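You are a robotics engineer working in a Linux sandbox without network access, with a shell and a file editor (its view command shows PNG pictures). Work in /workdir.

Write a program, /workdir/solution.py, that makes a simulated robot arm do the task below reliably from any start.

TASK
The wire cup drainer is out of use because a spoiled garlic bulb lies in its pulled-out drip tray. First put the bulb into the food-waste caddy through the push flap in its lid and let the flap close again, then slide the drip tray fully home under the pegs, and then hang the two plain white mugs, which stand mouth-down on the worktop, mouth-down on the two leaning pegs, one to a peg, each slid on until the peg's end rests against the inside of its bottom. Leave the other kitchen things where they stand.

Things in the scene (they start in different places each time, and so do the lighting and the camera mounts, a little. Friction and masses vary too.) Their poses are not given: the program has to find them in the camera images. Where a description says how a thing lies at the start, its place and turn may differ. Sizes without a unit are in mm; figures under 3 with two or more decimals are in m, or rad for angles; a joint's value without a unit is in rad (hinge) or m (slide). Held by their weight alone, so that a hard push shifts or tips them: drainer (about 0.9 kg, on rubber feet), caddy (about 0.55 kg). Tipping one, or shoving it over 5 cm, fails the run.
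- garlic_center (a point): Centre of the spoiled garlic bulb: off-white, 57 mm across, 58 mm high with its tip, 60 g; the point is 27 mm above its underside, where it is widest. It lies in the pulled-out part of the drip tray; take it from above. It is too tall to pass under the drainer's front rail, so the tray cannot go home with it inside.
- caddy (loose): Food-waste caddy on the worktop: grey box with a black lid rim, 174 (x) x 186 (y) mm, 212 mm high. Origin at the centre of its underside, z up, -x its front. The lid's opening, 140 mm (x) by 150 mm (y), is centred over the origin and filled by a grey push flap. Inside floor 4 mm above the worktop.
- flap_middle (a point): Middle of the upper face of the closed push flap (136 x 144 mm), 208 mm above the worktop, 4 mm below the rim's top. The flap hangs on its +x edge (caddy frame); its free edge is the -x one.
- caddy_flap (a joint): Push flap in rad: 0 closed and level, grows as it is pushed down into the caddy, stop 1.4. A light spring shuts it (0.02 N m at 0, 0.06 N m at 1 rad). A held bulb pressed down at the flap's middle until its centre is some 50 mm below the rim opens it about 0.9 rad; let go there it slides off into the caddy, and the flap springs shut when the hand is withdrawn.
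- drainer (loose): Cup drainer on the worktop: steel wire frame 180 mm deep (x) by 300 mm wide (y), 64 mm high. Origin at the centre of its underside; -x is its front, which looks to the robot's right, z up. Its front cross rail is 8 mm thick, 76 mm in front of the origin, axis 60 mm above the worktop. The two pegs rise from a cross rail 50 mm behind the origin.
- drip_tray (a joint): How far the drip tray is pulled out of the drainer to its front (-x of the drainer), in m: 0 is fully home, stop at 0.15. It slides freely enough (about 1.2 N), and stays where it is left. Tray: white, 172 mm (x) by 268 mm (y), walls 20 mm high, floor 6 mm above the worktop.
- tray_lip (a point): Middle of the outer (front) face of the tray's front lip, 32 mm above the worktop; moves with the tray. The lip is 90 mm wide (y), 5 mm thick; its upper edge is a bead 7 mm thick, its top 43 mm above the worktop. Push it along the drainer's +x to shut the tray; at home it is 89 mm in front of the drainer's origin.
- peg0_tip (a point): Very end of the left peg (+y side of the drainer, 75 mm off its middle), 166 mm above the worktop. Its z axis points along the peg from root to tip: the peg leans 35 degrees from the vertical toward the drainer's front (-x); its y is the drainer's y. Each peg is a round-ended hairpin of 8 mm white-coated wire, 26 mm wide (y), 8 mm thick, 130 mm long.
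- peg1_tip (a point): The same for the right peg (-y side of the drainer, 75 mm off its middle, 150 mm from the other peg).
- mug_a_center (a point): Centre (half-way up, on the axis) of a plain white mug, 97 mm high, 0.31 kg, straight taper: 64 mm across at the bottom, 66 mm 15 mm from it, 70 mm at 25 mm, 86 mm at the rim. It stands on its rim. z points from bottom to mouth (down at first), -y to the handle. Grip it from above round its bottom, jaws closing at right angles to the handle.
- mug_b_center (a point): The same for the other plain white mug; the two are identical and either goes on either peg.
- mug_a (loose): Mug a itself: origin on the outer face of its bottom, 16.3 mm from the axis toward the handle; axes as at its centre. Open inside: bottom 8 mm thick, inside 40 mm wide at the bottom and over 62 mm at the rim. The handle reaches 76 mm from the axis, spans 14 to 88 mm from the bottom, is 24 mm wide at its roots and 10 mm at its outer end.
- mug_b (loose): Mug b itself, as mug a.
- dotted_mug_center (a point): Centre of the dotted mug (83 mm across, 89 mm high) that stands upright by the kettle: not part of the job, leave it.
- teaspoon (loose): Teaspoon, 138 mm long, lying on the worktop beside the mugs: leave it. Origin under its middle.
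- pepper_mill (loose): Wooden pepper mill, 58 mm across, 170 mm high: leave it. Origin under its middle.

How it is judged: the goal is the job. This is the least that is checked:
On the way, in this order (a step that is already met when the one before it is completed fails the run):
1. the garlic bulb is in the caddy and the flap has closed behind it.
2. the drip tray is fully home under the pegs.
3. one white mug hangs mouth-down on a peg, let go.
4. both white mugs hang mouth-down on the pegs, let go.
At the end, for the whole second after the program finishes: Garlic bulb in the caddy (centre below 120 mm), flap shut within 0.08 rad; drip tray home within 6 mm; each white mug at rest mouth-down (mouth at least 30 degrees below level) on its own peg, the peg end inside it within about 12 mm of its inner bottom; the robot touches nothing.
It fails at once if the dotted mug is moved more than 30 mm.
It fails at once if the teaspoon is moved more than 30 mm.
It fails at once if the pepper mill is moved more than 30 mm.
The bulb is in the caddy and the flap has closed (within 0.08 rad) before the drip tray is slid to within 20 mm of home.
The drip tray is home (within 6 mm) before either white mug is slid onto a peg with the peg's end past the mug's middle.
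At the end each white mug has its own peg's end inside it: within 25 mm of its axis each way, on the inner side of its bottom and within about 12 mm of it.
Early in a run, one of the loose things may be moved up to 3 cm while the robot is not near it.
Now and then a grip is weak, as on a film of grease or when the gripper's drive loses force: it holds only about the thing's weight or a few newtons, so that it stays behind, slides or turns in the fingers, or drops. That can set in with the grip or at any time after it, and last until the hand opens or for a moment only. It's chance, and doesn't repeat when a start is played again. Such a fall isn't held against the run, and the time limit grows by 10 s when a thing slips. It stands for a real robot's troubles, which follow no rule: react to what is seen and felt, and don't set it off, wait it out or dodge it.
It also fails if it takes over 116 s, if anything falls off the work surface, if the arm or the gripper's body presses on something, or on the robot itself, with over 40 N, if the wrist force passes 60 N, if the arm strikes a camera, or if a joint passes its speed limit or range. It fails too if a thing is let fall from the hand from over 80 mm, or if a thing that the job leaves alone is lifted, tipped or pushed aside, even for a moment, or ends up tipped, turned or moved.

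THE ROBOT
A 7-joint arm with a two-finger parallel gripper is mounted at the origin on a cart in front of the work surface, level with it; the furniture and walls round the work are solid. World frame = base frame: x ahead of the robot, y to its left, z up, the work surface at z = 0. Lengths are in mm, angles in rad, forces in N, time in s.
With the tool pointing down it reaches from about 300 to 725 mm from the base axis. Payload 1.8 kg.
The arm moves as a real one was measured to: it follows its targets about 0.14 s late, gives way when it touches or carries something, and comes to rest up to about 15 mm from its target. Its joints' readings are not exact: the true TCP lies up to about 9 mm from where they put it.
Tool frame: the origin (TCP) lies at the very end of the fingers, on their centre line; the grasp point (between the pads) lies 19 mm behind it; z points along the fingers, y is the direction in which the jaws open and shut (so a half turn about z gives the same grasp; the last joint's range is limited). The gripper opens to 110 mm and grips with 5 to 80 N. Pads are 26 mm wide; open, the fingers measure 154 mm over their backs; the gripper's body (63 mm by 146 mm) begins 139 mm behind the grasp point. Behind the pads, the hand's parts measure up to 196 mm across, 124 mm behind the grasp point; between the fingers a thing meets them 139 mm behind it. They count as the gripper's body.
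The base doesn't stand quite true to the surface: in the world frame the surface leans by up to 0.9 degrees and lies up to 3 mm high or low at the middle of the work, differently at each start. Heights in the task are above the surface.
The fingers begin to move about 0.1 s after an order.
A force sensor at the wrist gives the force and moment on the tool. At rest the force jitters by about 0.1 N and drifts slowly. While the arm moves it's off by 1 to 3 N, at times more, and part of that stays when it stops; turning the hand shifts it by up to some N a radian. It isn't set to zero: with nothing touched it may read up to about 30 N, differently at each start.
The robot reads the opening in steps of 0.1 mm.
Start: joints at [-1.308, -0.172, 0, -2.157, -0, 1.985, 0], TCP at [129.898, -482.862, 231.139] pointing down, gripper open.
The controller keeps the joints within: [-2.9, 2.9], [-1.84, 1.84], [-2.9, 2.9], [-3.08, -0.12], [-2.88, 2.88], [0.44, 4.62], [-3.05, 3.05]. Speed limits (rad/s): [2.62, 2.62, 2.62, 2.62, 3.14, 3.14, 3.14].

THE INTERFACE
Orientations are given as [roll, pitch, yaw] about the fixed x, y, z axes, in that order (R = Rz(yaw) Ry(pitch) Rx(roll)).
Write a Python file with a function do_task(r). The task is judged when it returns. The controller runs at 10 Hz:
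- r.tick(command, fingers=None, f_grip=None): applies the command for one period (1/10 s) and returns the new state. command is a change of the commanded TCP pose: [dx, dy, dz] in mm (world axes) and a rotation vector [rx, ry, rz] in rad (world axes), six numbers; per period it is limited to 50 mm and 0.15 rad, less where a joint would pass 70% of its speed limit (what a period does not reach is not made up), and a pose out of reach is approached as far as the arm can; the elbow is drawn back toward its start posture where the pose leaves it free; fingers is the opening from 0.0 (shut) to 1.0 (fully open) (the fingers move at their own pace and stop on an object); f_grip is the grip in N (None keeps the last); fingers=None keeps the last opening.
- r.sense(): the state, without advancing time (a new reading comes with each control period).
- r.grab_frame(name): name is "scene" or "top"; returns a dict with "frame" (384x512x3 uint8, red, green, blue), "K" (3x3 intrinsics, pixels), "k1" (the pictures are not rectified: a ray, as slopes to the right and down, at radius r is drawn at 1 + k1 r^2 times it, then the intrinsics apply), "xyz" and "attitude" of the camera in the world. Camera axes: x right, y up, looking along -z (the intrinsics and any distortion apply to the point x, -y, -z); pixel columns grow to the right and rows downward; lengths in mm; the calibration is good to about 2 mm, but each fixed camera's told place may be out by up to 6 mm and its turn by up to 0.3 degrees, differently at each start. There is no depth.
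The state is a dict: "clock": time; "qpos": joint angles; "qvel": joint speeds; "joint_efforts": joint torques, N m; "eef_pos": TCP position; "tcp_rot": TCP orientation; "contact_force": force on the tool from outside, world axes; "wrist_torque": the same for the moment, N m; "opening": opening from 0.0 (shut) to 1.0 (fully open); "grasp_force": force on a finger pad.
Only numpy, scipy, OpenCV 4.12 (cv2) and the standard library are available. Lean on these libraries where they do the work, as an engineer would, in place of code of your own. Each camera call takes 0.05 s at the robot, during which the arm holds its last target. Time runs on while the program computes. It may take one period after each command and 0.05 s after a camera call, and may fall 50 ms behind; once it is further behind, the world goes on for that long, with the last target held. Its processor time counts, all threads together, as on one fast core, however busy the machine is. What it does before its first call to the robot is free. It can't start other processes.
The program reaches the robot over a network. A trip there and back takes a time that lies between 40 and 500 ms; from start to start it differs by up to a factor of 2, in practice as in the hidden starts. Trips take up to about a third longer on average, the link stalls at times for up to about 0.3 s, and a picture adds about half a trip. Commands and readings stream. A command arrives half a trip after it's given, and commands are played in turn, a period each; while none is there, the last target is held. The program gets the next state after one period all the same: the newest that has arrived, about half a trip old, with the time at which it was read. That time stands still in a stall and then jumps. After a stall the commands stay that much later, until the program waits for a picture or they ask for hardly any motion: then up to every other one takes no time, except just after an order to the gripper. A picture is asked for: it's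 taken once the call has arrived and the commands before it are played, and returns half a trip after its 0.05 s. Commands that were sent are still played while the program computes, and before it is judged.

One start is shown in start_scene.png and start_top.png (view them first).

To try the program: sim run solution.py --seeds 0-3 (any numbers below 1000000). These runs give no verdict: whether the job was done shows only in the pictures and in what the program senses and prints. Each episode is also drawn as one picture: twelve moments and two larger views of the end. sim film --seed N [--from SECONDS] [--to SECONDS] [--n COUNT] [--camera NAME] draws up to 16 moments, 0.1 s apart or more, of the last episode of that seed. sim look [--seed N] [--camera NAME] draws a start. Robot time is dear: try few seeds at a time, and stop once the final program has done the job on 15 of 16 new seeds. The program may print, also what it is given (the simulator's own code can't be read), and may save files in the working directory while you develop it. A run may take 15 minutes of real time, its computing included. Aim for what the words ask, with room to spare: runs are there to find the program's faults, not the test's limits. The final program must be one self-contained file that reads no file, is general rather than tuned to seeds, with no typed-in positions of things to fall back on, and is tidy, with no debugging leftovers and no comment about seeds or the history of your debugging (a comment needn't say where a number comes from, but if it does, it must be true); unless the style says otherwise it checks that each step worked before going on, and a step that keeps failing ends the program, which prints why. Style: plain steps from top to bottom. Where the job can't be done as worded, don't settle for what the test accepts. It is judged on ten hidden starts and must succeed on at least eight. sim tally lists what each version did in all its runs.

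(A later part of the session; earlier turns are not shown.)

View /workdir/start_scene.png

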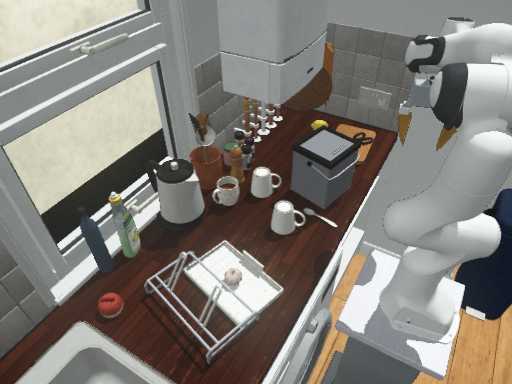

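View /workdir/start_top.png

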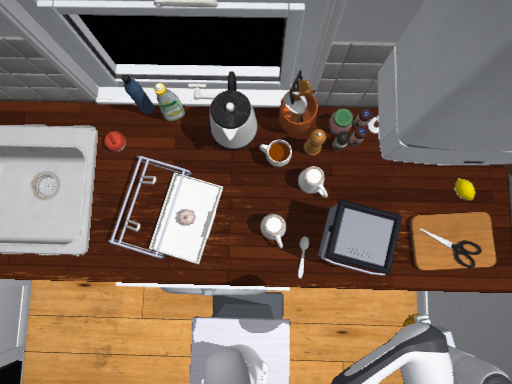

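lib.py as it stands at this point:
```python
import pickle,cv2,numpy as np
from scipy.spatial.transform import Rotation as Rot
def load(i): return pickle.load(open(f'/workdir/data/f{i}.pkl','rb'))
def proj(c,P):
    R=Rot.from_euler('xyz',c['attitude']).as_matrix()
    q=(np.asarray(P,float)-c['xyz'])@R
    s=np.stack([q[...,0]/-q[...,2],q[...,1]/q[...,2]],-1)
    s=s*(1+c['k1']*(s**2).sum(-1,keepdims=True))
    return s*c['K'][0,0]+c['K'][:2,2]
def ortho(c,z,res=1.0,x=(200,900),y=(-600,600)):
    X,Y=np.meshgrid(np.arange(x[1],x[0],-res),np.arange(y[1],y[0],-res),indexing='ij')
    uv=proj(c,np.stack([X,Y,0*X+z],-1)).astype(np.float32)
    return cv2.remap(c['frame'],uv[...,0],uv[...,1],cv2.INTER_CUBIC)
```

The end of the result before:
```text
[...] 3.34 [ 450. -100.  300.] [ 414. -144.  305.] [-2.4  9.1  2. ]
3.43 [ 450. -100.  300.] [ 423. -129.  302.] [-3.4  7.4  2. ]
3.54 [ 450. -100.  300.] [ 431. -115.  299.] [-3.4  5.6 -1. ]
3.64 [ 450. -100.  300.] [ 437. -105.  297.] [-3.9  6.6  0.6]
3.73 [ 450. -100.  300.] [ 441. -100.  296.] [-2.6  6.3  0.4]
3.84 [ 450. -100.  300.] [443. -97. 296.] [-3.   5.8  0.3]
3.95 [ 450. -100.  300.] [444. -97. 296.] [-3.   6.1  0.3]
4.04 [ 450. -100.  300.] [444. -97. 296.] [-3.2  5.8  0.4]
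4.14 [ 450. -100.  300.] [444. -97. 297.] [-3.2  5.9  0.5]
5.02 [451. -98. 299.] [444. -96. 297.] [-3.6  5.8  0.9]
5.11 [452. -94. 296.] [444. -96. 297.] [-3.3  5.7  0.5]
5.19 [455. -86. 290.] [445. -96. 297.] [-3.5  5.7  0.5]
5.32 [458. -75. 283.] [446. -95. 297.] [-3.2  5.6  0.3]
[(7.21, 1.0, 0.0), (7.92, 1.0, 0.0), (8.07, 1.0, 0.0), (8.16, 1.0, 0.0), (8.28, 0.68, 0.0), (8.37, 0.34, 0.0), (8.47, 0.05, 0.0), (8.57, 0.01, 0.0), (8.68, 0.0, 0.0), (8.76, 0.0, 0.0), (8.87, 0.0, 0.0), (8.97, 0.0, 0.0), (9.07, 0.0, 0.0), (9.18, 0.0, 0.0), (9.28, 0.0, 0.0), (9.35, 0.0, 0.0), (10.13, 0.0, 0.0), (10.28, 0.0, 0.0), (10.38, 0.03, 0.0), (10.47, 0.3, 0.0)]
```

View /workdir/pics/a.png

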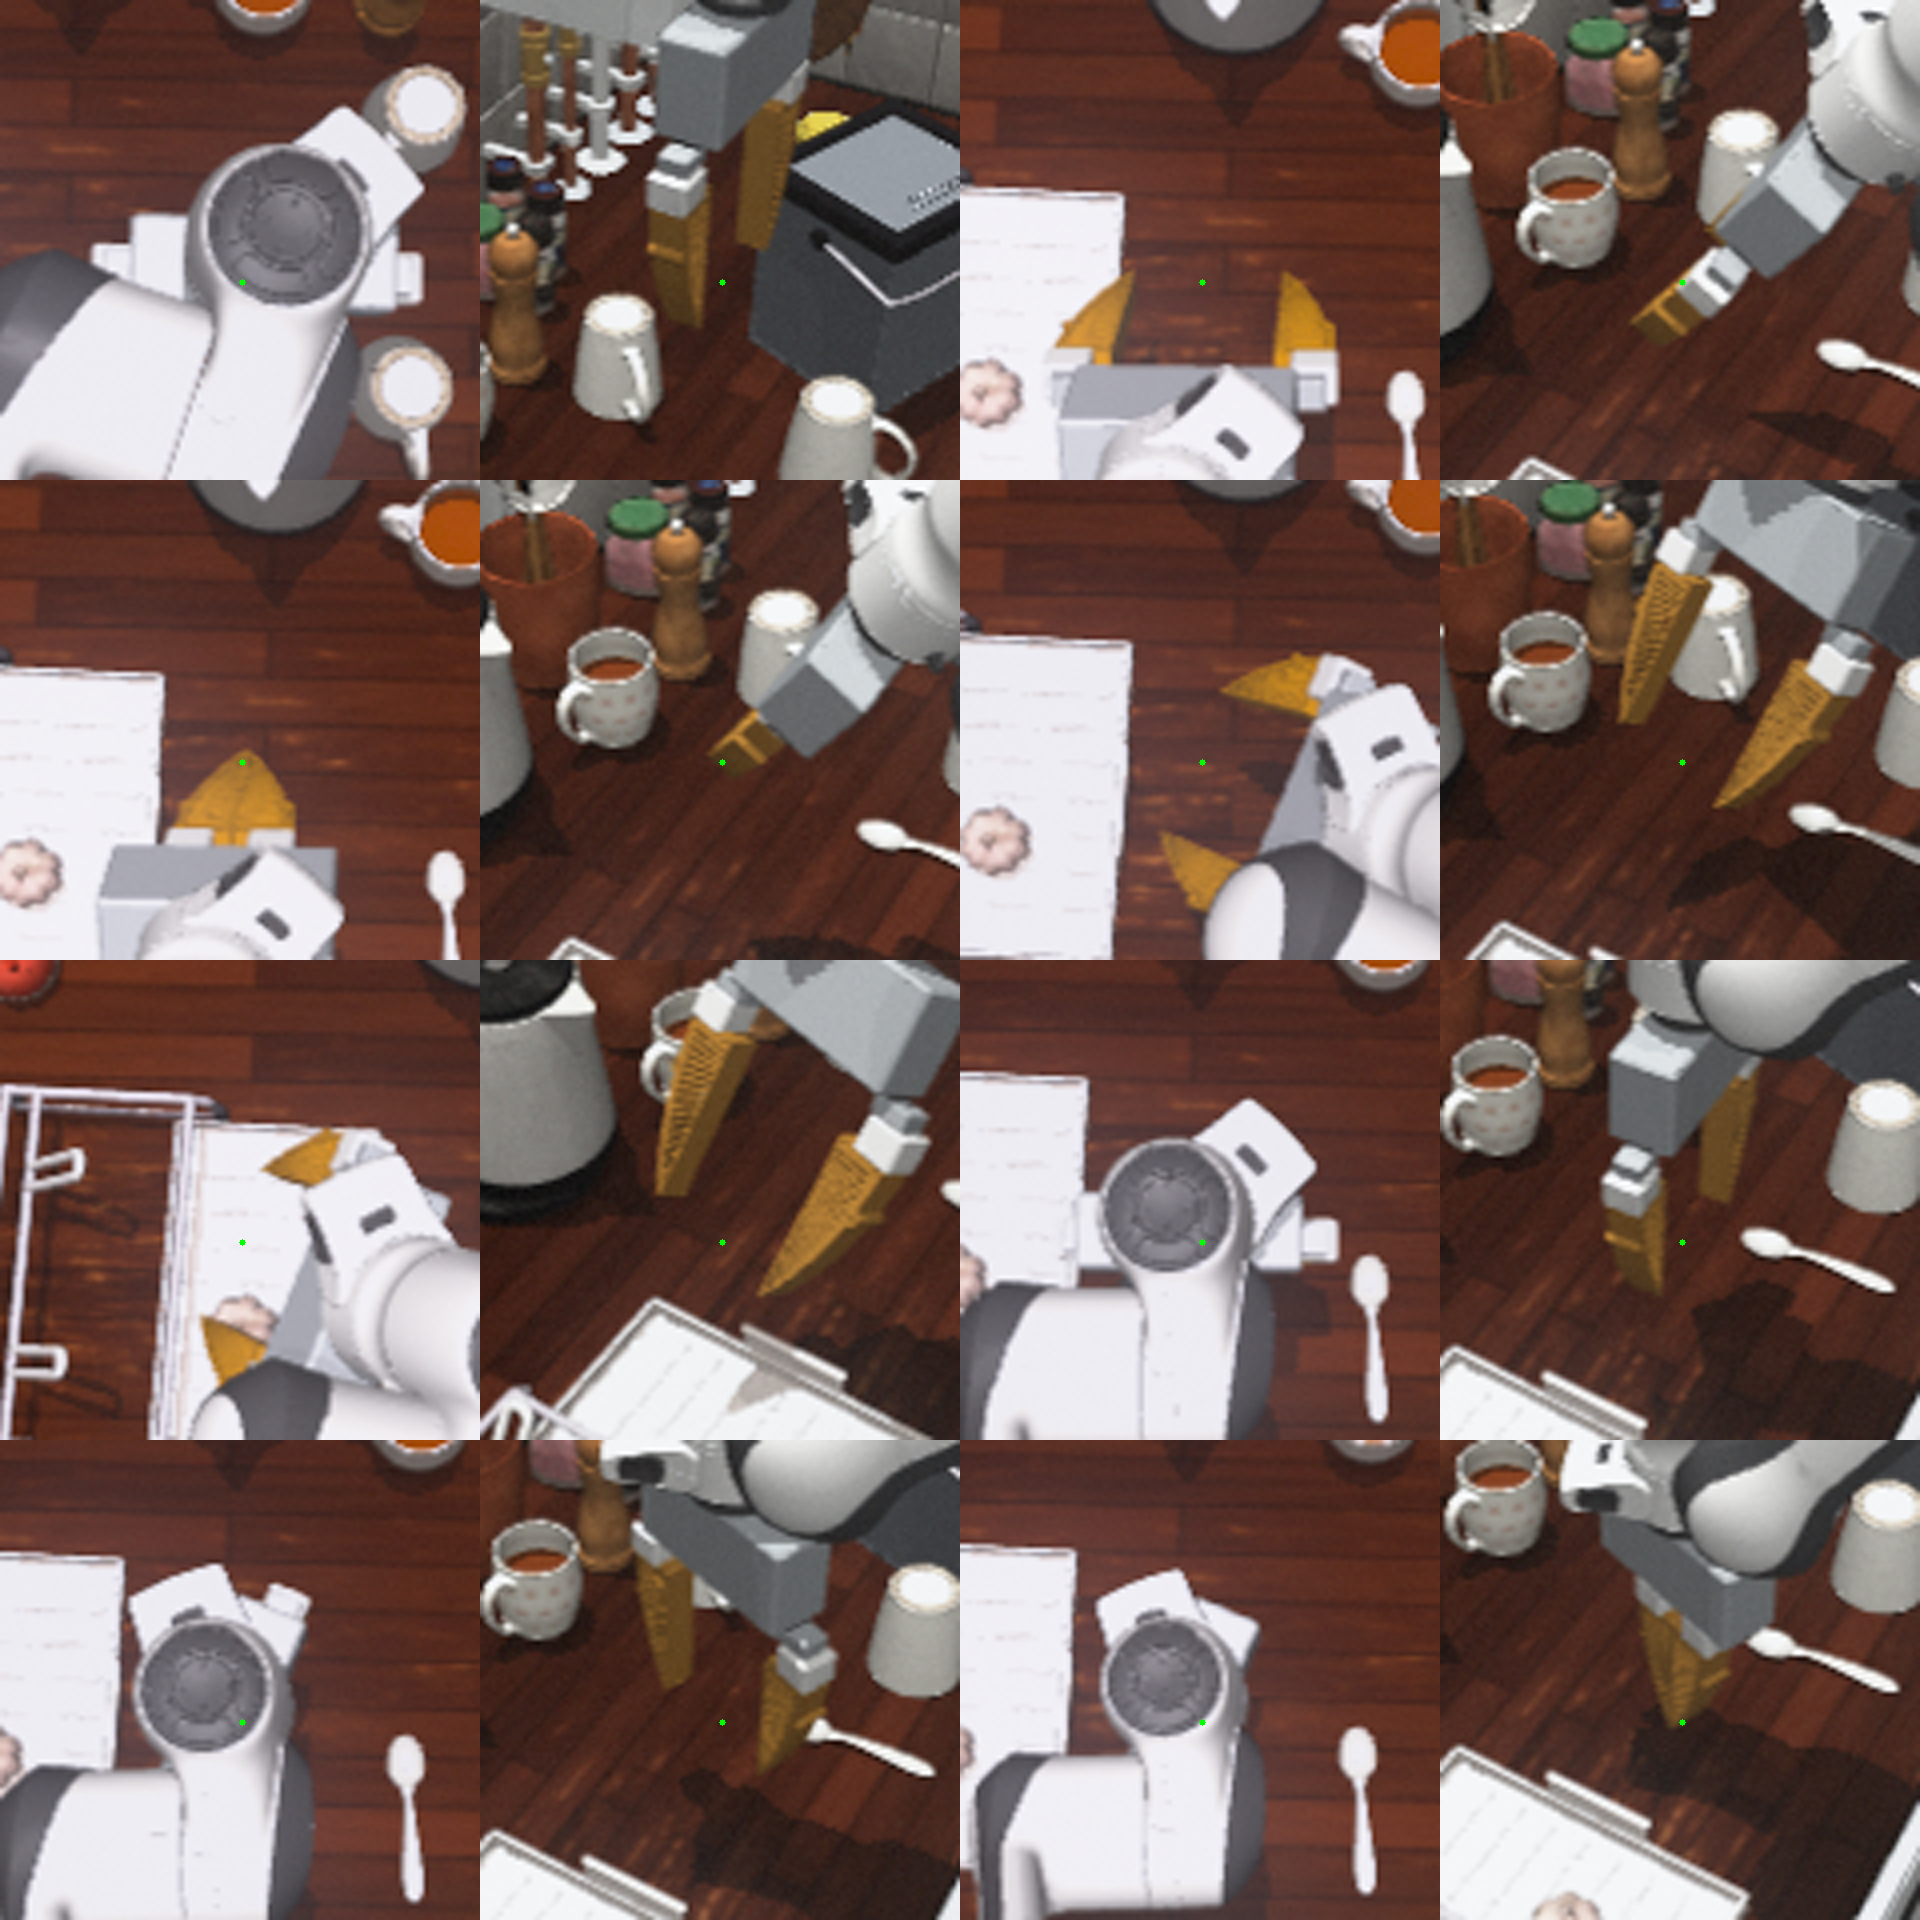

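```bash
cd /workdir; python3 - <<'E'
from lib import *
log,shots=pickle.load(open('data/probe.pkl','rb'))
T=[]
# rectify on the tool's y-z plane (front face) and x-z plane
def rect(d,c,plane,off):
    s=d['s'];R=Rot.from_euler('xyz',s['tcp_rot'])
    A,Z=np.meshgrid(np.arange(-110,110,.4),np.arange(-150,20,.4))
    L=np.stack([0*A+off,A,Z],-1) if plane=='yz' else np.stack([A,0*A+off,Z],-1)
    uv=proj(d[c],L@R.as_matrix().T+s['eef_pos']).astype(np.float32)
    o=cv2.remap(d[c]['frame'][...,::-1].copy(),uv[...,0],uv[...,1],cv2.INTER_CUBIC)
    o=(255*(o/255.)**.7).astype(np.uint8)
    for k in range(-100,101,20): cv2.line(o,(int((k+110)/.4),0),(int((k+110)/.4),425),(0,150,0))
    for k in range(-140,1,20): cv2.line(o,(0,int((k+150)/.4)),(550,int((k+150)/.4)),(0,150,0))
    return o
T=[rect(shots[2],'top','yz',13),rect(shots[3],'top','yz',13),rect(shots[4],'scene','yz',13),rect(shots[5],'scene','yz',13),rect(shots[1],'scene','xz',55),rect(shots[6],'scene','xz',55)]
cv2.imwrite('pics/a.png',np.vstack([np.hstack(T[:3]),np.hstack(T[3:])]))
E
```

View /workdir/pics/a.png

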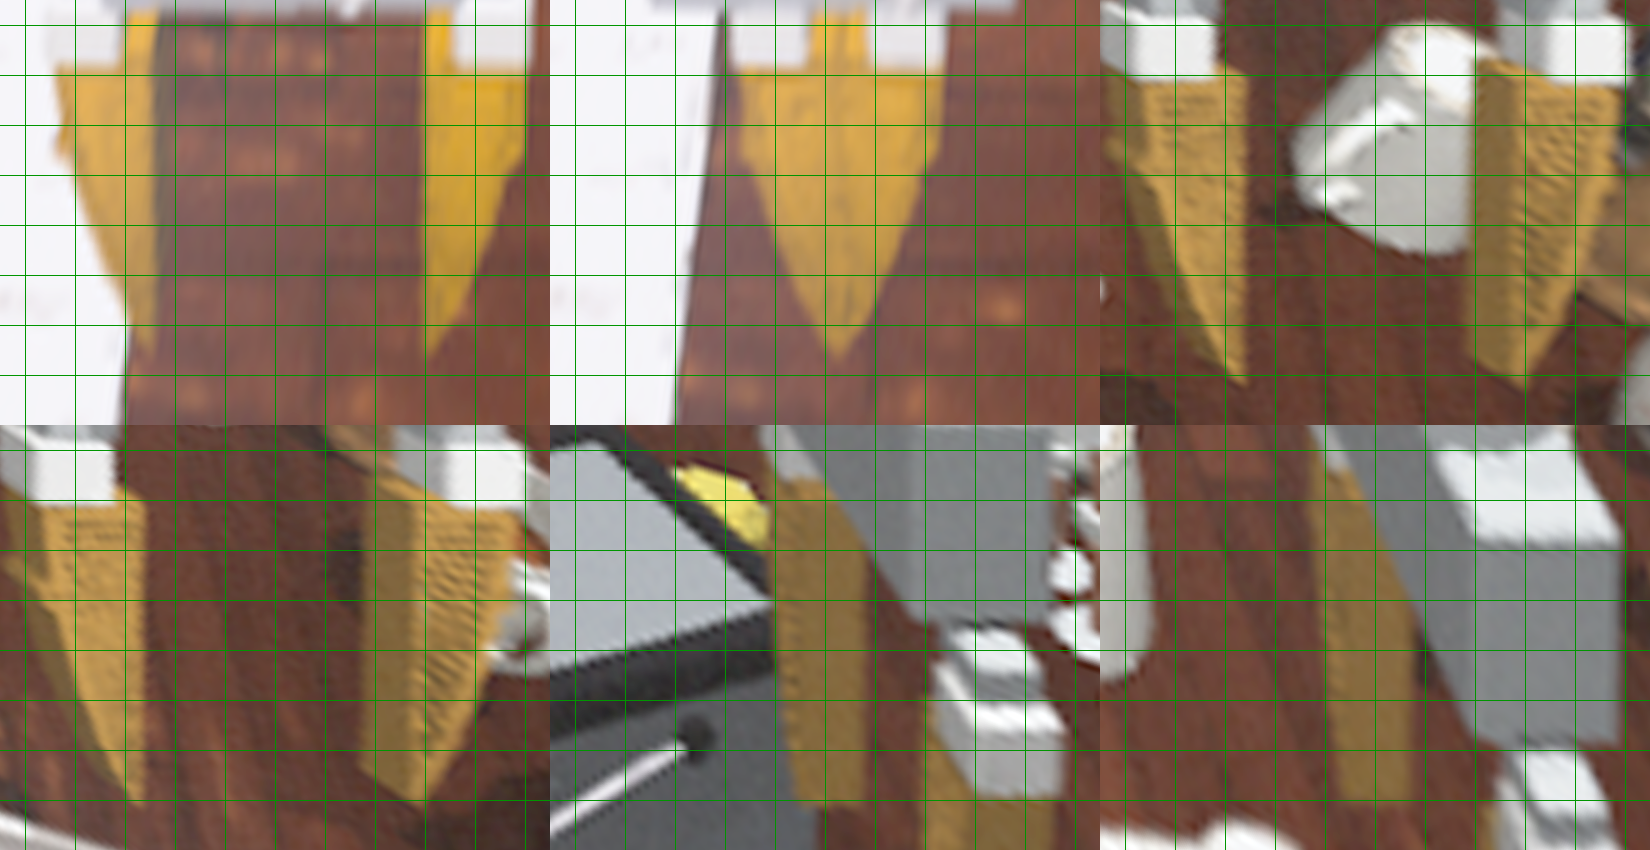

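```bash
cd /workdir; cat > p_see.py <<'E'
from collections import namedtuple

import cv2
import numpy as np
from scipy.optimize import least_squares
from scipy.spatial.transform import Rotation

cv2.setNumThreads(1)
UP = np.array([0.0, 0.0, 1.0])


class Pose(namedtuple("Pose", "pos rot")):
    """A frame in the world."""

    def at(self, *local):
        """World position of a point (x, y, z), or of an array of points, of this frame."""
        return self.pos + self.rot.apply(local if len(local) == 3 else local[0])

    def local(self, point):
        return self.rot.inv().apply(point - self.pos)

    def shifted(self, offset):
        return Pose(self.pos + offset, self.rot)

    def axis(self, index):
        return self.rot.as_matrix()[:, index]

    @property
    def yaw(self):
        return np.arctan2(self.axis(0)[1], self.axis(0)[0])


def upright(yaw):
    return Rotation.from_euler("z", yaw)


def downward(yaw, lean=0.0):
    """z down and x along `yaw`; `lean` swings z forward, toward that direction."""
    return Rotation.from_euler("xyz", [np.pi, -lean, yaw])


# ---------------------------------------------------------------- shapes of the things

def rings(profile):
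    turn = np.linspace(0, 2 * np.pi, 32, endpoint=False)
    return np.array([(r * np.cos(a), r * np.sin(a), z) for r, z in profile for a in turn])


def box(half_x, half_y, *heights):
    return np.array([(x, y, z) for x in (-half_x, half_x) for y in (-half_y, half_y) for z in heights], float)


PEG_LEAN = np.radians(35)
PEG_AXIS = np.array([-np.sin(PEG_LEAN), 0, np.cos(PEG_LEAN)])
PEG_TIPS = [np.array([50.0, y, 60]) + 130 * PEG_AXIS for y in (-75, 75)]
RAILS = [[(x, -135, 60), (x, 135, 60)] for x in (76, 50)] + [[(-70, y, 60), (70, y, 60)] for y in (-146, 146)]
PEG_WIRES = [[tip + (0, y, 0) - s * PEG_AXIS for s in (15, 115)] for tip in PEG_TIPS for y in (-9, 9)]
LIP_HOME = -89.0
TRAY = box(86, 134, 4, 24)
BULB = rings([(14, -26), (24, -16), (28.5, -3), (28.5, 3), (23, 15), (12, 23)])
FLAP = box(68, 72, 208)
# A mug's frame is the tool's when it is held: origin on the bottom, z to the mouth, handle toward -x.
MUG_HEIGHT, MUG_FLOOR = 97.0, 8.0
MUG = rings([(29, 0), (32, 4), (35, 25), (43, MUG_HEIGHT)])
MUG_HANDLE = [(-46, 0, 19), (-60, 0, 24), (-70, 0, 38), (-71, 0, 52), (-63, 0, 68)]
# Finger sections: distance from the tip, half width, thickness.
FINGER = [(0, 13, 2), (20, 14.5, 12), (45, 17, 22), (70, 17.5, 31), (110, 17.5, 40)]


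# ---------------------------------------------------------------- cameras and model fitting

CELL = 3.0
PLAN_X, PLAN_Y = np.meshgrid(np.arange(200, 850, CELL), np.arange(-650, 600, CELL), indexing="ij")
IN_REACH = (np.hypot(PLAN_X, PLAN_Y) < 725) & (PLAN_X > 300)


class View:
    """One picture, its camera, and the colour channels in which the things stand out."""

    def __init__(self, shot, correction):
        self.camera = Pose(shot["xyz"] + correction, Rotation.from_euler("xyz", shot["attitude"]))
        self.K, self.k1 = shot["K"], shot["k1"]
        red, green, blue = cv2.split(shot["frame"].astype(np.float32))
        total = red + green + blue + 30
        self.pale = np.minimum(np.minimum(red, green), blue)
        self.white = np.minimum(self.pale, 130)
        self.amber = np.clip(600 * (np.minimum(green, 0.8 * red) - blue) / total - 50, 0, 100)
        self.pink = np.clip(2500 * (red - green) / total - 15, 0, 80) * np.clip(8 * (blue / (red + 1) - 0.5), 0, 1)
        self.pink *= self.pale > 45

    def project(self, points):
        seen = self.camera.local(points)
        slope = np.stack([-seen[..., 0], seen[..., 1]], -1) / seen[..., 2:]
        slope *= 1 + self.k1 * (slope ** 2).sum(-1, keepdims=True)
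        return slope * np.diag(self.K)[:2] + self.K[:2, 2]

    def plan(self, image, height):
        """The image as it would be on a level plane at `height`, on the grid PLAN_X, PLAN_Y."""
        grid = np.c_[PLAN_X.ravel(), PLAN_Y.ravel(), np.full(PLAN_X.size, height)]
        return sample(image, self.project(grid).reshape(*PLAN_X.shape, 2))


def sample(image, pixels):
    return cv2.remap(image, pixels.astype(np.float32), None, cv2.INTER_LINEAR)


# Points of a model that should lie on an edge or on a bright line of an image.
Marks = namedtuple("Marks", "view image kernel points normals")
SUBPIXEL = 0.25
EDGE = np.r_[np.ones(5), 0, -np.ones(5)] / 5
LINE = np.r_[-np.ones(4), np.zeros(3), np.ones(7) * 8 / 7, np.zeros(3), -np.ones(4)] / 8


def along(view, pose, path):
    """Points two pixels apart along a model's polyline, and its normals in the picture."""
    path = np.array(path, float)
    pixels = view.project(pose.at(path))
    steps = np.diff(pixels, axis=0)
    lengths = np.linalg.norm(steps, axis=1) + 1e-9
    ends = np.cumsum(lengths)
    stations = np.arange(min(1, ends[-1] / 2), ends[-1], 2)
    i = np.searchsorted(ends, stations)
    back = ((ends[i] - stations) / lengths[i])[:, None]
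    return path[i] * back + path[i + 1] * (1 - back), steps[i, ::-1] * (1, -1) / lengths[i, None]


def wire(view, image, pose, path):
    return Marks(view, image, LINE, *along(view, pose, path))


def outline(view, image, pose, body, keep=None):
    """Silhouette of a convex body that is brighter than its surroundings; `keep` picks a part of it."""
    hull = cv2.convexHull(view.project(pose.at(body)).astype(np.float32), returnPoints=False).ravel()
    points, normals = along(view, pose, body[np.r_[hull, hull[0]]])
    kept = keep(points) if keep else slice(None)
    return Marks(view, image, EDGE, points[kept], normals[kept])


def match(marks, pose, reach):
    """Search across each mark for its edge or line: the pixels found, and which were found."""
    half = len(marks.kernel) // 2
    offsets = np.arange(-round(reach / SUBPIXEL) - half, round(reach / SUBPIXEL) + half + 1) * SUBPIXEL
    start = marks.view.project(pose.at(marks.points))
    profiles = sample(marks.image, start[:, None] + offsets[:, None] * marks.normals[:, None])
    response = cv2.filter2D(profiles, -1, marks.kernel[None])[:, half:-half]
    offsets = offsets[half:-half]
    best = (response * (1 - 0.3 * (offsets / reach) ** 2)).argmax(1)
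    found = (response.max(1) > 15) & (best > 0) & (best < len(offsets) - 1)
    return start + offsets[best, None] * marks.normals, found


def fit(model, views, guess, play, turn=(0.01, 0.01, 0.3), reaches=(5, 3, 2, 2)):
    """Move a model from `guess` until it lies on the pictures.

    `play` (mm) and `turn` (rad) say how far it may be off along and about the world axes.
    Returns the pose and the share of the model's marks that the pictures confirm.
    """
    scale = np.r_[play, turn]

    def posed(x):
        return Pose(guess.pos + (x * scale)[:3], Rotation.from_rotvec((x * scale)[3:]) * guess.rot)

    x = np.zeros(6)
    for reach in reaches:
        groups = [marks for view in views for marks in model(view, posed(x)) if len(marks.points)]
        matches = [match(marks, posed(x), reach) for marks in groups]

        def misses(pose):
            return np.concatenate([((m.view.project(pose.at(m.points)) - pixels) * m.normals).sum(1)[found]
                                   for m, (pixels, found) in zip(groups, matches)])

        miss = misses(posed(x))
        slopes = np.stack([misses(posed(x + step)) - miss for step in 1e-3 * np.eye(6)], 1) * 1e3
        step = least_squares(lambda d: np.r_[np.arcsinh((miss + slopes @ d) * 6 / reach) * 0.7, x + d],
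                             np.zeros(6), xtol=1e-3, ftol=1e-4).x
        x = x + step
    return posed(x), np.sum(np.abs(miss + slopes @ step) < 1) / sum(len(m.points) for m in groups)


def drainer_model(view, pose):
    return [wire(view, view.pale, pose, path) for path in RAILS + PEG_WIRES]


def tray_model(view, pose):
    return [outline(view, view.white, pose, TRAY, lambda p: (p[:, 0] < 0) & (np.abs(p[:, 1]) > 55))]


def bulb_model(view, pose):
    return [outline(view, view.pink, pose, BULB)]


def flap_model(view, pose):
    return [outline(view, view.pale, pose, FLAP)]


def mug_model(view, pose):
    return [outline(view, view.white, pose, MUG), wire(view, view.pale, pose, MUG_HANDLE)]


def open_hand_model(view, pose):
    fingers = [np.array([(x, side * (55 + y), -back) for back, half, thick in FINGER
                         for x in (-half, half) for y in (0, thick)], float) for side in (-1, 1)]
    return [outline(view, view.amber, pose, finger, lambda p: p[:, 2] > -65) for finger in fingers]


# ---------------------------------------------------------------- finding the things

def stencil(size, yaw, plus, minus):
    """Zero-mean plan template: the mean over the region `plus` less the mean over `minus`."""
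    u, v = np.mgrid[-size:size + 1:CELL, -size:size + 1:CELL]
    x, y = u * np.cos(yaw) + v * np.sin(yaw), v * np.cos(yaw) - u * np.sin(yaw)
    inside, outside = plus(x, y), minus(x, y)
    return (inside / inside.sum() - outside / outside.sum()).astype(np.float32)


def near_rails(x, y, width):
    cross = (np.minimum(abs(x - 76), abs(x - 50)) < width) & (abs(y) < 146)
    return cross | ((abs(abs(y) - 146) < width) & (abs(x) < 80))


DRAINER_STENCILS = {yaw: stencil(174, yaw, lambda x, y: near_rails(x, y, 5),
                                 lambda x, y: near_rails(x, y, 16) & ~near_rails(x, y, 7))
                    for yaw in np.radians(np.arange(9, 150, 3))}
CADDY_STENCILS = {yaw: stencil(129, yaw, lambda x, y: (abs(x) < 68) & (abs(y) < 72) & ((abs(x) > 52) | (abs(y) > 56)),
                               lambda x, y: (abs(x) < 86) & (abs(y) < 90) & ((abs(x) > 70) | (abs(y) > 74)))
                  for yaw in np.radians(np.arange(-48, 43, 6))}
MUG_STENCIL = stencil(66, 0, lambda x, y: np.hypot(x, y) < 30, lambda x, y: abs(np.hypot(x, y) - 52) < 10)
BULB_STENCIL = stencil(48, 0, lambda x, y: np.hypot(x, y) < 26, lambda x, y: abs(np.hypot(x, y) - 40) < 8)


def best_place(plan, template, allowed=IN_REACH):
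    """Score and place (at z = 0) of the template's best match."""
    scores = np.where(allowed, cv2.filter2D(plan, -1, template), -np.inf)
    cell = np.unravel_index(scores.argmax(), scores.shape)
    return scores[cell], np.array([PLAN_X[cell], PLAN_Y[cell], 0.0])


def best_pose(plan, templates):
    _, place, yaw = max(((*best_place(plan, t), yaw) for yaw, t in templates.items()), key=lambda hit: hit[0])
    return Pose(place, upright(yaw))


def find_drainer(views):
    guess = best_pose(views[0].plan(views[0].white, 60), DRAINER_STENCILS)
    return fit(drainer_model, views, guess, (20, 20, 5), reaches=(3, 3, 2, 2))


def find_caddy(views):
    guess = best_pose(views[0].plan(views[0].white, 208), CADDY_STENCILS)
    return fit(flap_model, views, guess, (20, 20, 3), reaches=(3, 3, 2, 2))


def tray_pull(views, drainer):
    """How far the tray is pulled out."""
    xs = np.arange(-70, -260, -2.0)
    strip = np.array([(x, y, 20) for x in xs for y in (-110, -90, -70, 70, 90, 110)])
    white = np.median(sample(views[0].white, views[0].project(drainer.at(strip)).reshape(len(xs), -1, 2)), axis=1)
    front = xs[np.argmax(np.cumsum(white - 80))]
    tray, support = fit(tray_model, views, Pose(drainer.at(front + 86, 0, 0), drainer.rot),
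                        (10, 10, 0.1), (1e-3, 1e-3, 1e-3), (3, 2, 2))
    return -drainer.local(tray.pos)[0], support


def find_bulb(views):
    score, place = best_place(views[0].plan(views[0].pink, 33), BULB_STENCIL)
    print('bulb',score)
    return fit(bulb_model, views, Pose(place + 33 * UP, upright(0)), (20, 20, 4), (1e-3, 1e-3, 1e-3))


def find_mugs(views):
    top = views[0]
    plan, allowed, mugs = top.plan(top.pale, MUG_HEIGHT), IN_REACH.copy(), []
    for _ in range(3):
        score, place = best_place(plan, MUG_STENCIL, allowed)
        allowed &= np.hypot(PLAN_X - place[0], PLAN_Y - place[1]) > 70
        guesses = [Pose(place + MUG_HEIGHT * UP, downward(yaw)) for yaw in np.radians(np.arange(-180, 180, 5))]
        handle = np.array([g.at(np.array(MUG_HANDLE, float)) for g in guesses])
        shown = sum(view_weight * sample(view.pale, view.project(handle.reshape(-1, 3)).reshape(len(guesses), -1, 2)).mean(1)
                    for view, view_weight in zip(views, (1, 0.3)))
        mugs.append((*fit(mug_model, views, guesses[shown.argmax()], (20, 20, 4)),score))
    return mugs
E
cat > t_see.py <<'E'
from lib import load
from p_see import *
import time,pickle
def draw(ims,views,model,pose,col=(0,255,0),S=4):
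    for im,v in zip(ims,views):
        for m in model(v,pose):
            if len(m.points):
              for p in v.project(pose.at(m.points)): cv2.circle(im,tuple(((p+.5)*S-.5).round().astype(int)),1,col,-1)
def big(d): return [cv2.resize(d[c]['frame'][...,::-1],None,fx=4,fy=4,interpolation=cv2.INTER_CUBIC) for c in ('top','scene')]
def sp(p): return f"{p.pos.round(1)} yaw {np.degrees(p.yaw):.1f} z {np.degrees(p.axis(2)[:2]).round(1)}"
if __name__=='__main__':
  for i in range(12):
    d=load(i); t=[time.process_time()]
    V=[View(d[c],0) for c in ('top','scene')]; ims=big(d)
    dr,s=find_drainer(V); t.append(time.process_time()); print(i,'drainer',sp(dr),round(s,2)); draw(ims,V,drainer_model,dr)
    pull,s=tray_pull(V,dr); print('  pull',round(pull,1),round(s,2)); draw(ims,V,tray_model,Pose(dr.at(-pull,0,0),dr.rot),(255,0,0));t.append(time.process_time())
    c,s=find_caddy(V); print('  caddy',sp(c),round(s,2)); draw(ims,V,flap_model,c);t.append(time.process_time())
    b,s=find_bulb(V); print('  bulb',dr.local(b.pos).round(1),round(s,2)); draw(ims,V,bulb_model,b);t.append(time.process_time())
    for m,s,sc in find_mugs(V): print('  mug',sp(m),round(s,2),round(sc), Pose(dr.at(-89-pull,0,0),dr.rot).local(m.pos).round()); draw(ims,V,mug_model,m,(0,0,255))
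    t.append(time.process_time()); print('  t',np.diff(t).round(2))
    cv2.imwrite(f'pics/fit{i}.png',np.vstack([ims[0][400:1150,400:1700],ims[1][450:1450,400:1700]]))
E
python3 t_see.py
```

View /workdir/pics/fit11.png

```text
0 drainer [ 6.453e+02  2.563e+02 -2.000e-01] yaw 35.0 z [ 0.5 -0.1] 0.67
  pull 139.2 0.67
  caddy [ 515.1 -392.5   -2.6] yaw -9.5 z [ 0.7 -0.3] 0.81
bulb 77.35705
  bulb [-140.    41.7   32.7] 0.59
  mug [469.3 -53.6  97.1] yaw -50.9 z [0.2 0.2] 0.61 187 [ -95. -152.   96.]
  mug [624.8 -65.6  93.6] yaw 32.0 z [0.  0.6] 0.63 174 [  26. -251.   94.]
  mug [430.6 220.8  98. ] yaw 140.1 z [0.  0.4] 0.27 120 [31. 95. 96.]
  t [0.52 0.02 0.34 0.08 0.27]
1 drainer [594.  277.3   7.6] yaw 70.0 z [1.8 0.9] 0.94
  pull 119.8 0.75
  caddy [ 407.9 -375.4   -1. ] yaw -16.6 z [ 0.6 -0. ] 0.9
bulb 78.05756
  bulb [-139.1   63.4   21.7] 0.78
  mug [501.4 -95.  100.2] yaw -33.1 z [-0.9 -0.5] 0.92 180 [-175.  -39.   84.]
  mug [642.4 -72.   97.8] yaw 22.6 z [-0.  -0.2] 0.86 172 [-105. -163.   86.]
  mug [446.1 147.6 101.9] yaw -78.8 z [-0. -0.] 0.18 131 [34. 97. 88.]
  t [0.67 0.02 0.4  0.1  0.34]
2 drainer [504.7 206.9  -4.1] yaw 66.4 z [1. 3.] 0.91
  pull 117.1 0.68
  caddy [ 377.  -396.3   -8.9] yaw -15.4 z [0.3 0.2] 0.98
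bulb 77.485405
  bulb [-129.1  -21.6   22.4] 0.69
  mug [ 416.  -232.    90.1] yaw -18.4 z [-0.9 -0. ] 0.82 182 [-236.  -94.   69.]
  mug [ 634.3 -125.7   92.2] yaw -46.4 z [0. 0.] 0.92 176 [ -52. -252.   81.]
  mug [527.7  22.1  99.2] yaw -66.1 z [ 0.1 -0. ] 0.18 124 [ 40. -95.  94.]
  t [0.51 0.02 0.34 0.08 0.25]
3 drainer [594.1 258.7  -6.1] yaw 70.5 z [-1.2 -2.6] 0.85
  pull 135.7 0.88
  caddy [ 408.4 -377.9  -20.5] yaw -20.7 z [0.2 0.3] 1.0
bulb 76.846924
  bulb [-145.3   12.7   35. ] 0.65
  mug [ 441.  -142.5   82. ] yaw 23.7 z [1.  0.3] 0.91 181 [-200.   10.  109.]
  mug [ 607.  -167.5   81.5] yaw 24.9 z [0.  0.7] 0.83 172 [-168. -155.  106.]
  mug [620.3  49.7  98.2] yaw -25.7 z [0.1 0.1] 0.12 124 [ 42. -95. 113.]
  t [0.47 0.01 0.33 0.06 0.29]
4 drainer [509.4 246.    6.8] yaw 92.9 z [0.3 0.9] 0.83
  pull 132.0 0.65
  caddy [ 464.7 -360.1   -2.5] yaw -8.1 z [ 0.3 -0.6] 0.84
bulb 66.58029
  bulb [-149.1  -55.3   20.1] 0.78
  mug [451.9 -79.  100.2] yaw -6.8 z [-1.  -0.1] 0.77 190 [-102.   74.   88.]
  mug [ 588.2 -131.5   99.2] yaw 149.8 z [-0.5  0.1] 0.69 176 [-161.  -59.   87.]
  mug [604.5  71.1 100.7] yaw -90.5 z [0.2 0.1] 0.26 130 [ 40. -85.  92.]
  t [0.48 0.02 0.33 0.07 0.3 ]
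5 drainer [586.8 263.1   5.3] yaw 65.4 z [2.1 2.2] 0.97
  pull 115.9 0.76
  caddy [ 492.8 -416.8    8.5] yaw -15.6 z [ 0.8 -0.1] 0.86
bulb 62.78416
  bulb [-126.7  -70.    20. ] 0.76
  mug [ 461.5 -116.5  106.8] yaw 14.8 z [-1.1 -0.4] 0.92 188 [-197.  -43.   82.]
  mug [ 616.8 -126.7  102.3] yaw -23.7 z [-0.7 -0.2] 0.85 184 [-141. -188.   83.]
  mug [605.   78.   97.9] yaw -19.9 z [ 0.2 -0.2] 0.24 130 [ 40. -92.  86.]
  t [0.48 0.01 0.34 0.07 0.3 ]
6 drainer [469.9 363.6   2.4] yaw 88.4 z [0.1 0.9] 0.8
  pull 141.3 0.83
  caddy [ 432.3 -425.     0.9] yaw -20.8 z [0.7 0.3] 0.87
bulb 70.75219
  bulb [-126.5   41.8   26.1] 0.64
  mug [ 604.5 -244.7   96.5] yaw -40.5 z [-0.5 -0.1] 0.87 163 [-375. -152.   84.]
  mug [ 381.4 -235.3   99.7] yaw 11.1 z [-0.7  0.1] 0.83 161 [-372.   71.   87.]
  mug [361.  166.5 100.1] yaw -59.8 z [0.1 0.1] 0.14 103 [ 29. 103.  94.]
  t [0.6  0.03 0.4  0.12 0.35]
7 drainer [580.7 254.2   2.8] yaw 82.0 z [-0.7 -2.4] 0.81
  pull 122.7 0.92
  caddy [ 497.7 -424.7   -9.9] yaw -18.5 z [ 0.5 -0.5] 0.89
bulb 71.63199
  bulb [-140.7   65.8   32.4] 0.74
  mug [588.2 -42.4  91.3] yaw 30.1 z [0.2 0.8] 0.73 184 [-77. -49. 101.]
  mug [ 441.9 -208.6   88.3] yaw 6.8 z [0.6 0.5] 0.72 182 [-262.   73.  106.]
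  mug [461.8  92.3  96.1] yaw -66.3 z [-0.1 -0.1] 0.27 130 [ 39.  95. 102.]
  t [0.66 0.02 0.4  0.1  0.28]
8 drainer [545.9 308.4   2.9] yaw 82.1 z [0.3 1.3] 0.79
  pull 137.7 0.85
  caddy [ 477.4 -418.3    2.5] yaw -18.7 z [0.9 0.2] 0.81
bulb 68.74261
  bulb [-133.4   14.1   24.6] 0.71
  mug [586.7 -42.4 100.7] yaw -22.3 z [-0.3 -0.4] 0.84 183 [-117.  -89.   90.]
  mug [ 420.4 -149.2  101.4] yaw 35.0 z [-0.6 -0.4] 0.75 183 [-246.   61.   87.]
  mug [419.3 129.1 100.5] yaw -103.2 z [-0.1  0. ] 0.14 123 [ 29. 101.  93.]
  t [0.48 0.02 0.34 0.07 0.3 ]
9 drainer [508.3 373.4  -1.3] yaw 81.4 z [ 0.5 -0.3] 0.68
  pull 131.4 0.7
  caddy [ 422.9 -411.7   -3. ] yaw -13.1 z [0.8 0.4] 0.83
bulb 75.962875
  bulb [-132.5  -37.5   25.8] 0.61
  mug [ 392.2 -234.3   92.6] yaw 14.5 z [ 0.4 -0. ] 0.69 177 [-397.   25.   96.]
  mug [567.8 -63.   92.1] yaw -40.2 z [0.1 0.4] 0.68 165 [-202. -123.   96.]
  mug [570.4 162.6  98. ] yaw -83.1 z [ 0.  -0.1] 0.13 123 [ 22. -92. 101.]
  t [0.49 0.02 0.33 0.07 0.27]
10 drainer [608.6 296.3   4.6] yaw 39.4 z [ 0.5 -0.3] 0.97
  pull 128.5 0.99
  caddy [ 503.7 -409.2   -1.5] yaw -13.5 z [ 1.  -0.3] 0.99
bulb 67.61138
  bulb [-149.7   20.    26.4] 1.0
  mug [ 380.1 -212.7   98.4] yaw -25.8 z [-0.   0.6] 0.9 166 [-282. -248.   94.]
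  mug [ 599.7 -113.8   97.9] yaw -32.8 z [-0.6  0.5] 0.95 165 [ -50. -311.   95.]
  mug [524.4 105.4  96.2] yaw -38.7 z [-0. -0.] 0.18 102 [ 31. -93.  92.]
  t [0.49 0.01 0.33 0.06 0.25]
11 drainer [579.  214.5  -1.8] yaw 60.8 z [1.3 1.9] 0.96
  pull 117.6 0.76
  caddy [ 477.2 -426.3   -0.8] yaw -12.2 z [0.7 0.6] 0.99
bulb 76.360054
  bulb [-124.2  -38.9   27.1] 0.84
  mug [462.2 -70.2  96.3] yaw 15.2 z [-0.7 -0.4] 0.88 184 [-103.  -37.   86.]
  mug [ 617.5 -140.1   95.6] yaw 42.9 z [-0.  -0.3] 0.9 175 [ -88. -206.   86.]
  mug [572.6  10.5 102.3] yaw -25.2 z [ 0.2 -0.2] 0.16 138 [ 21. -94.  97.]
  t [0.54 0.02 0.35 0.09 0.32]
```

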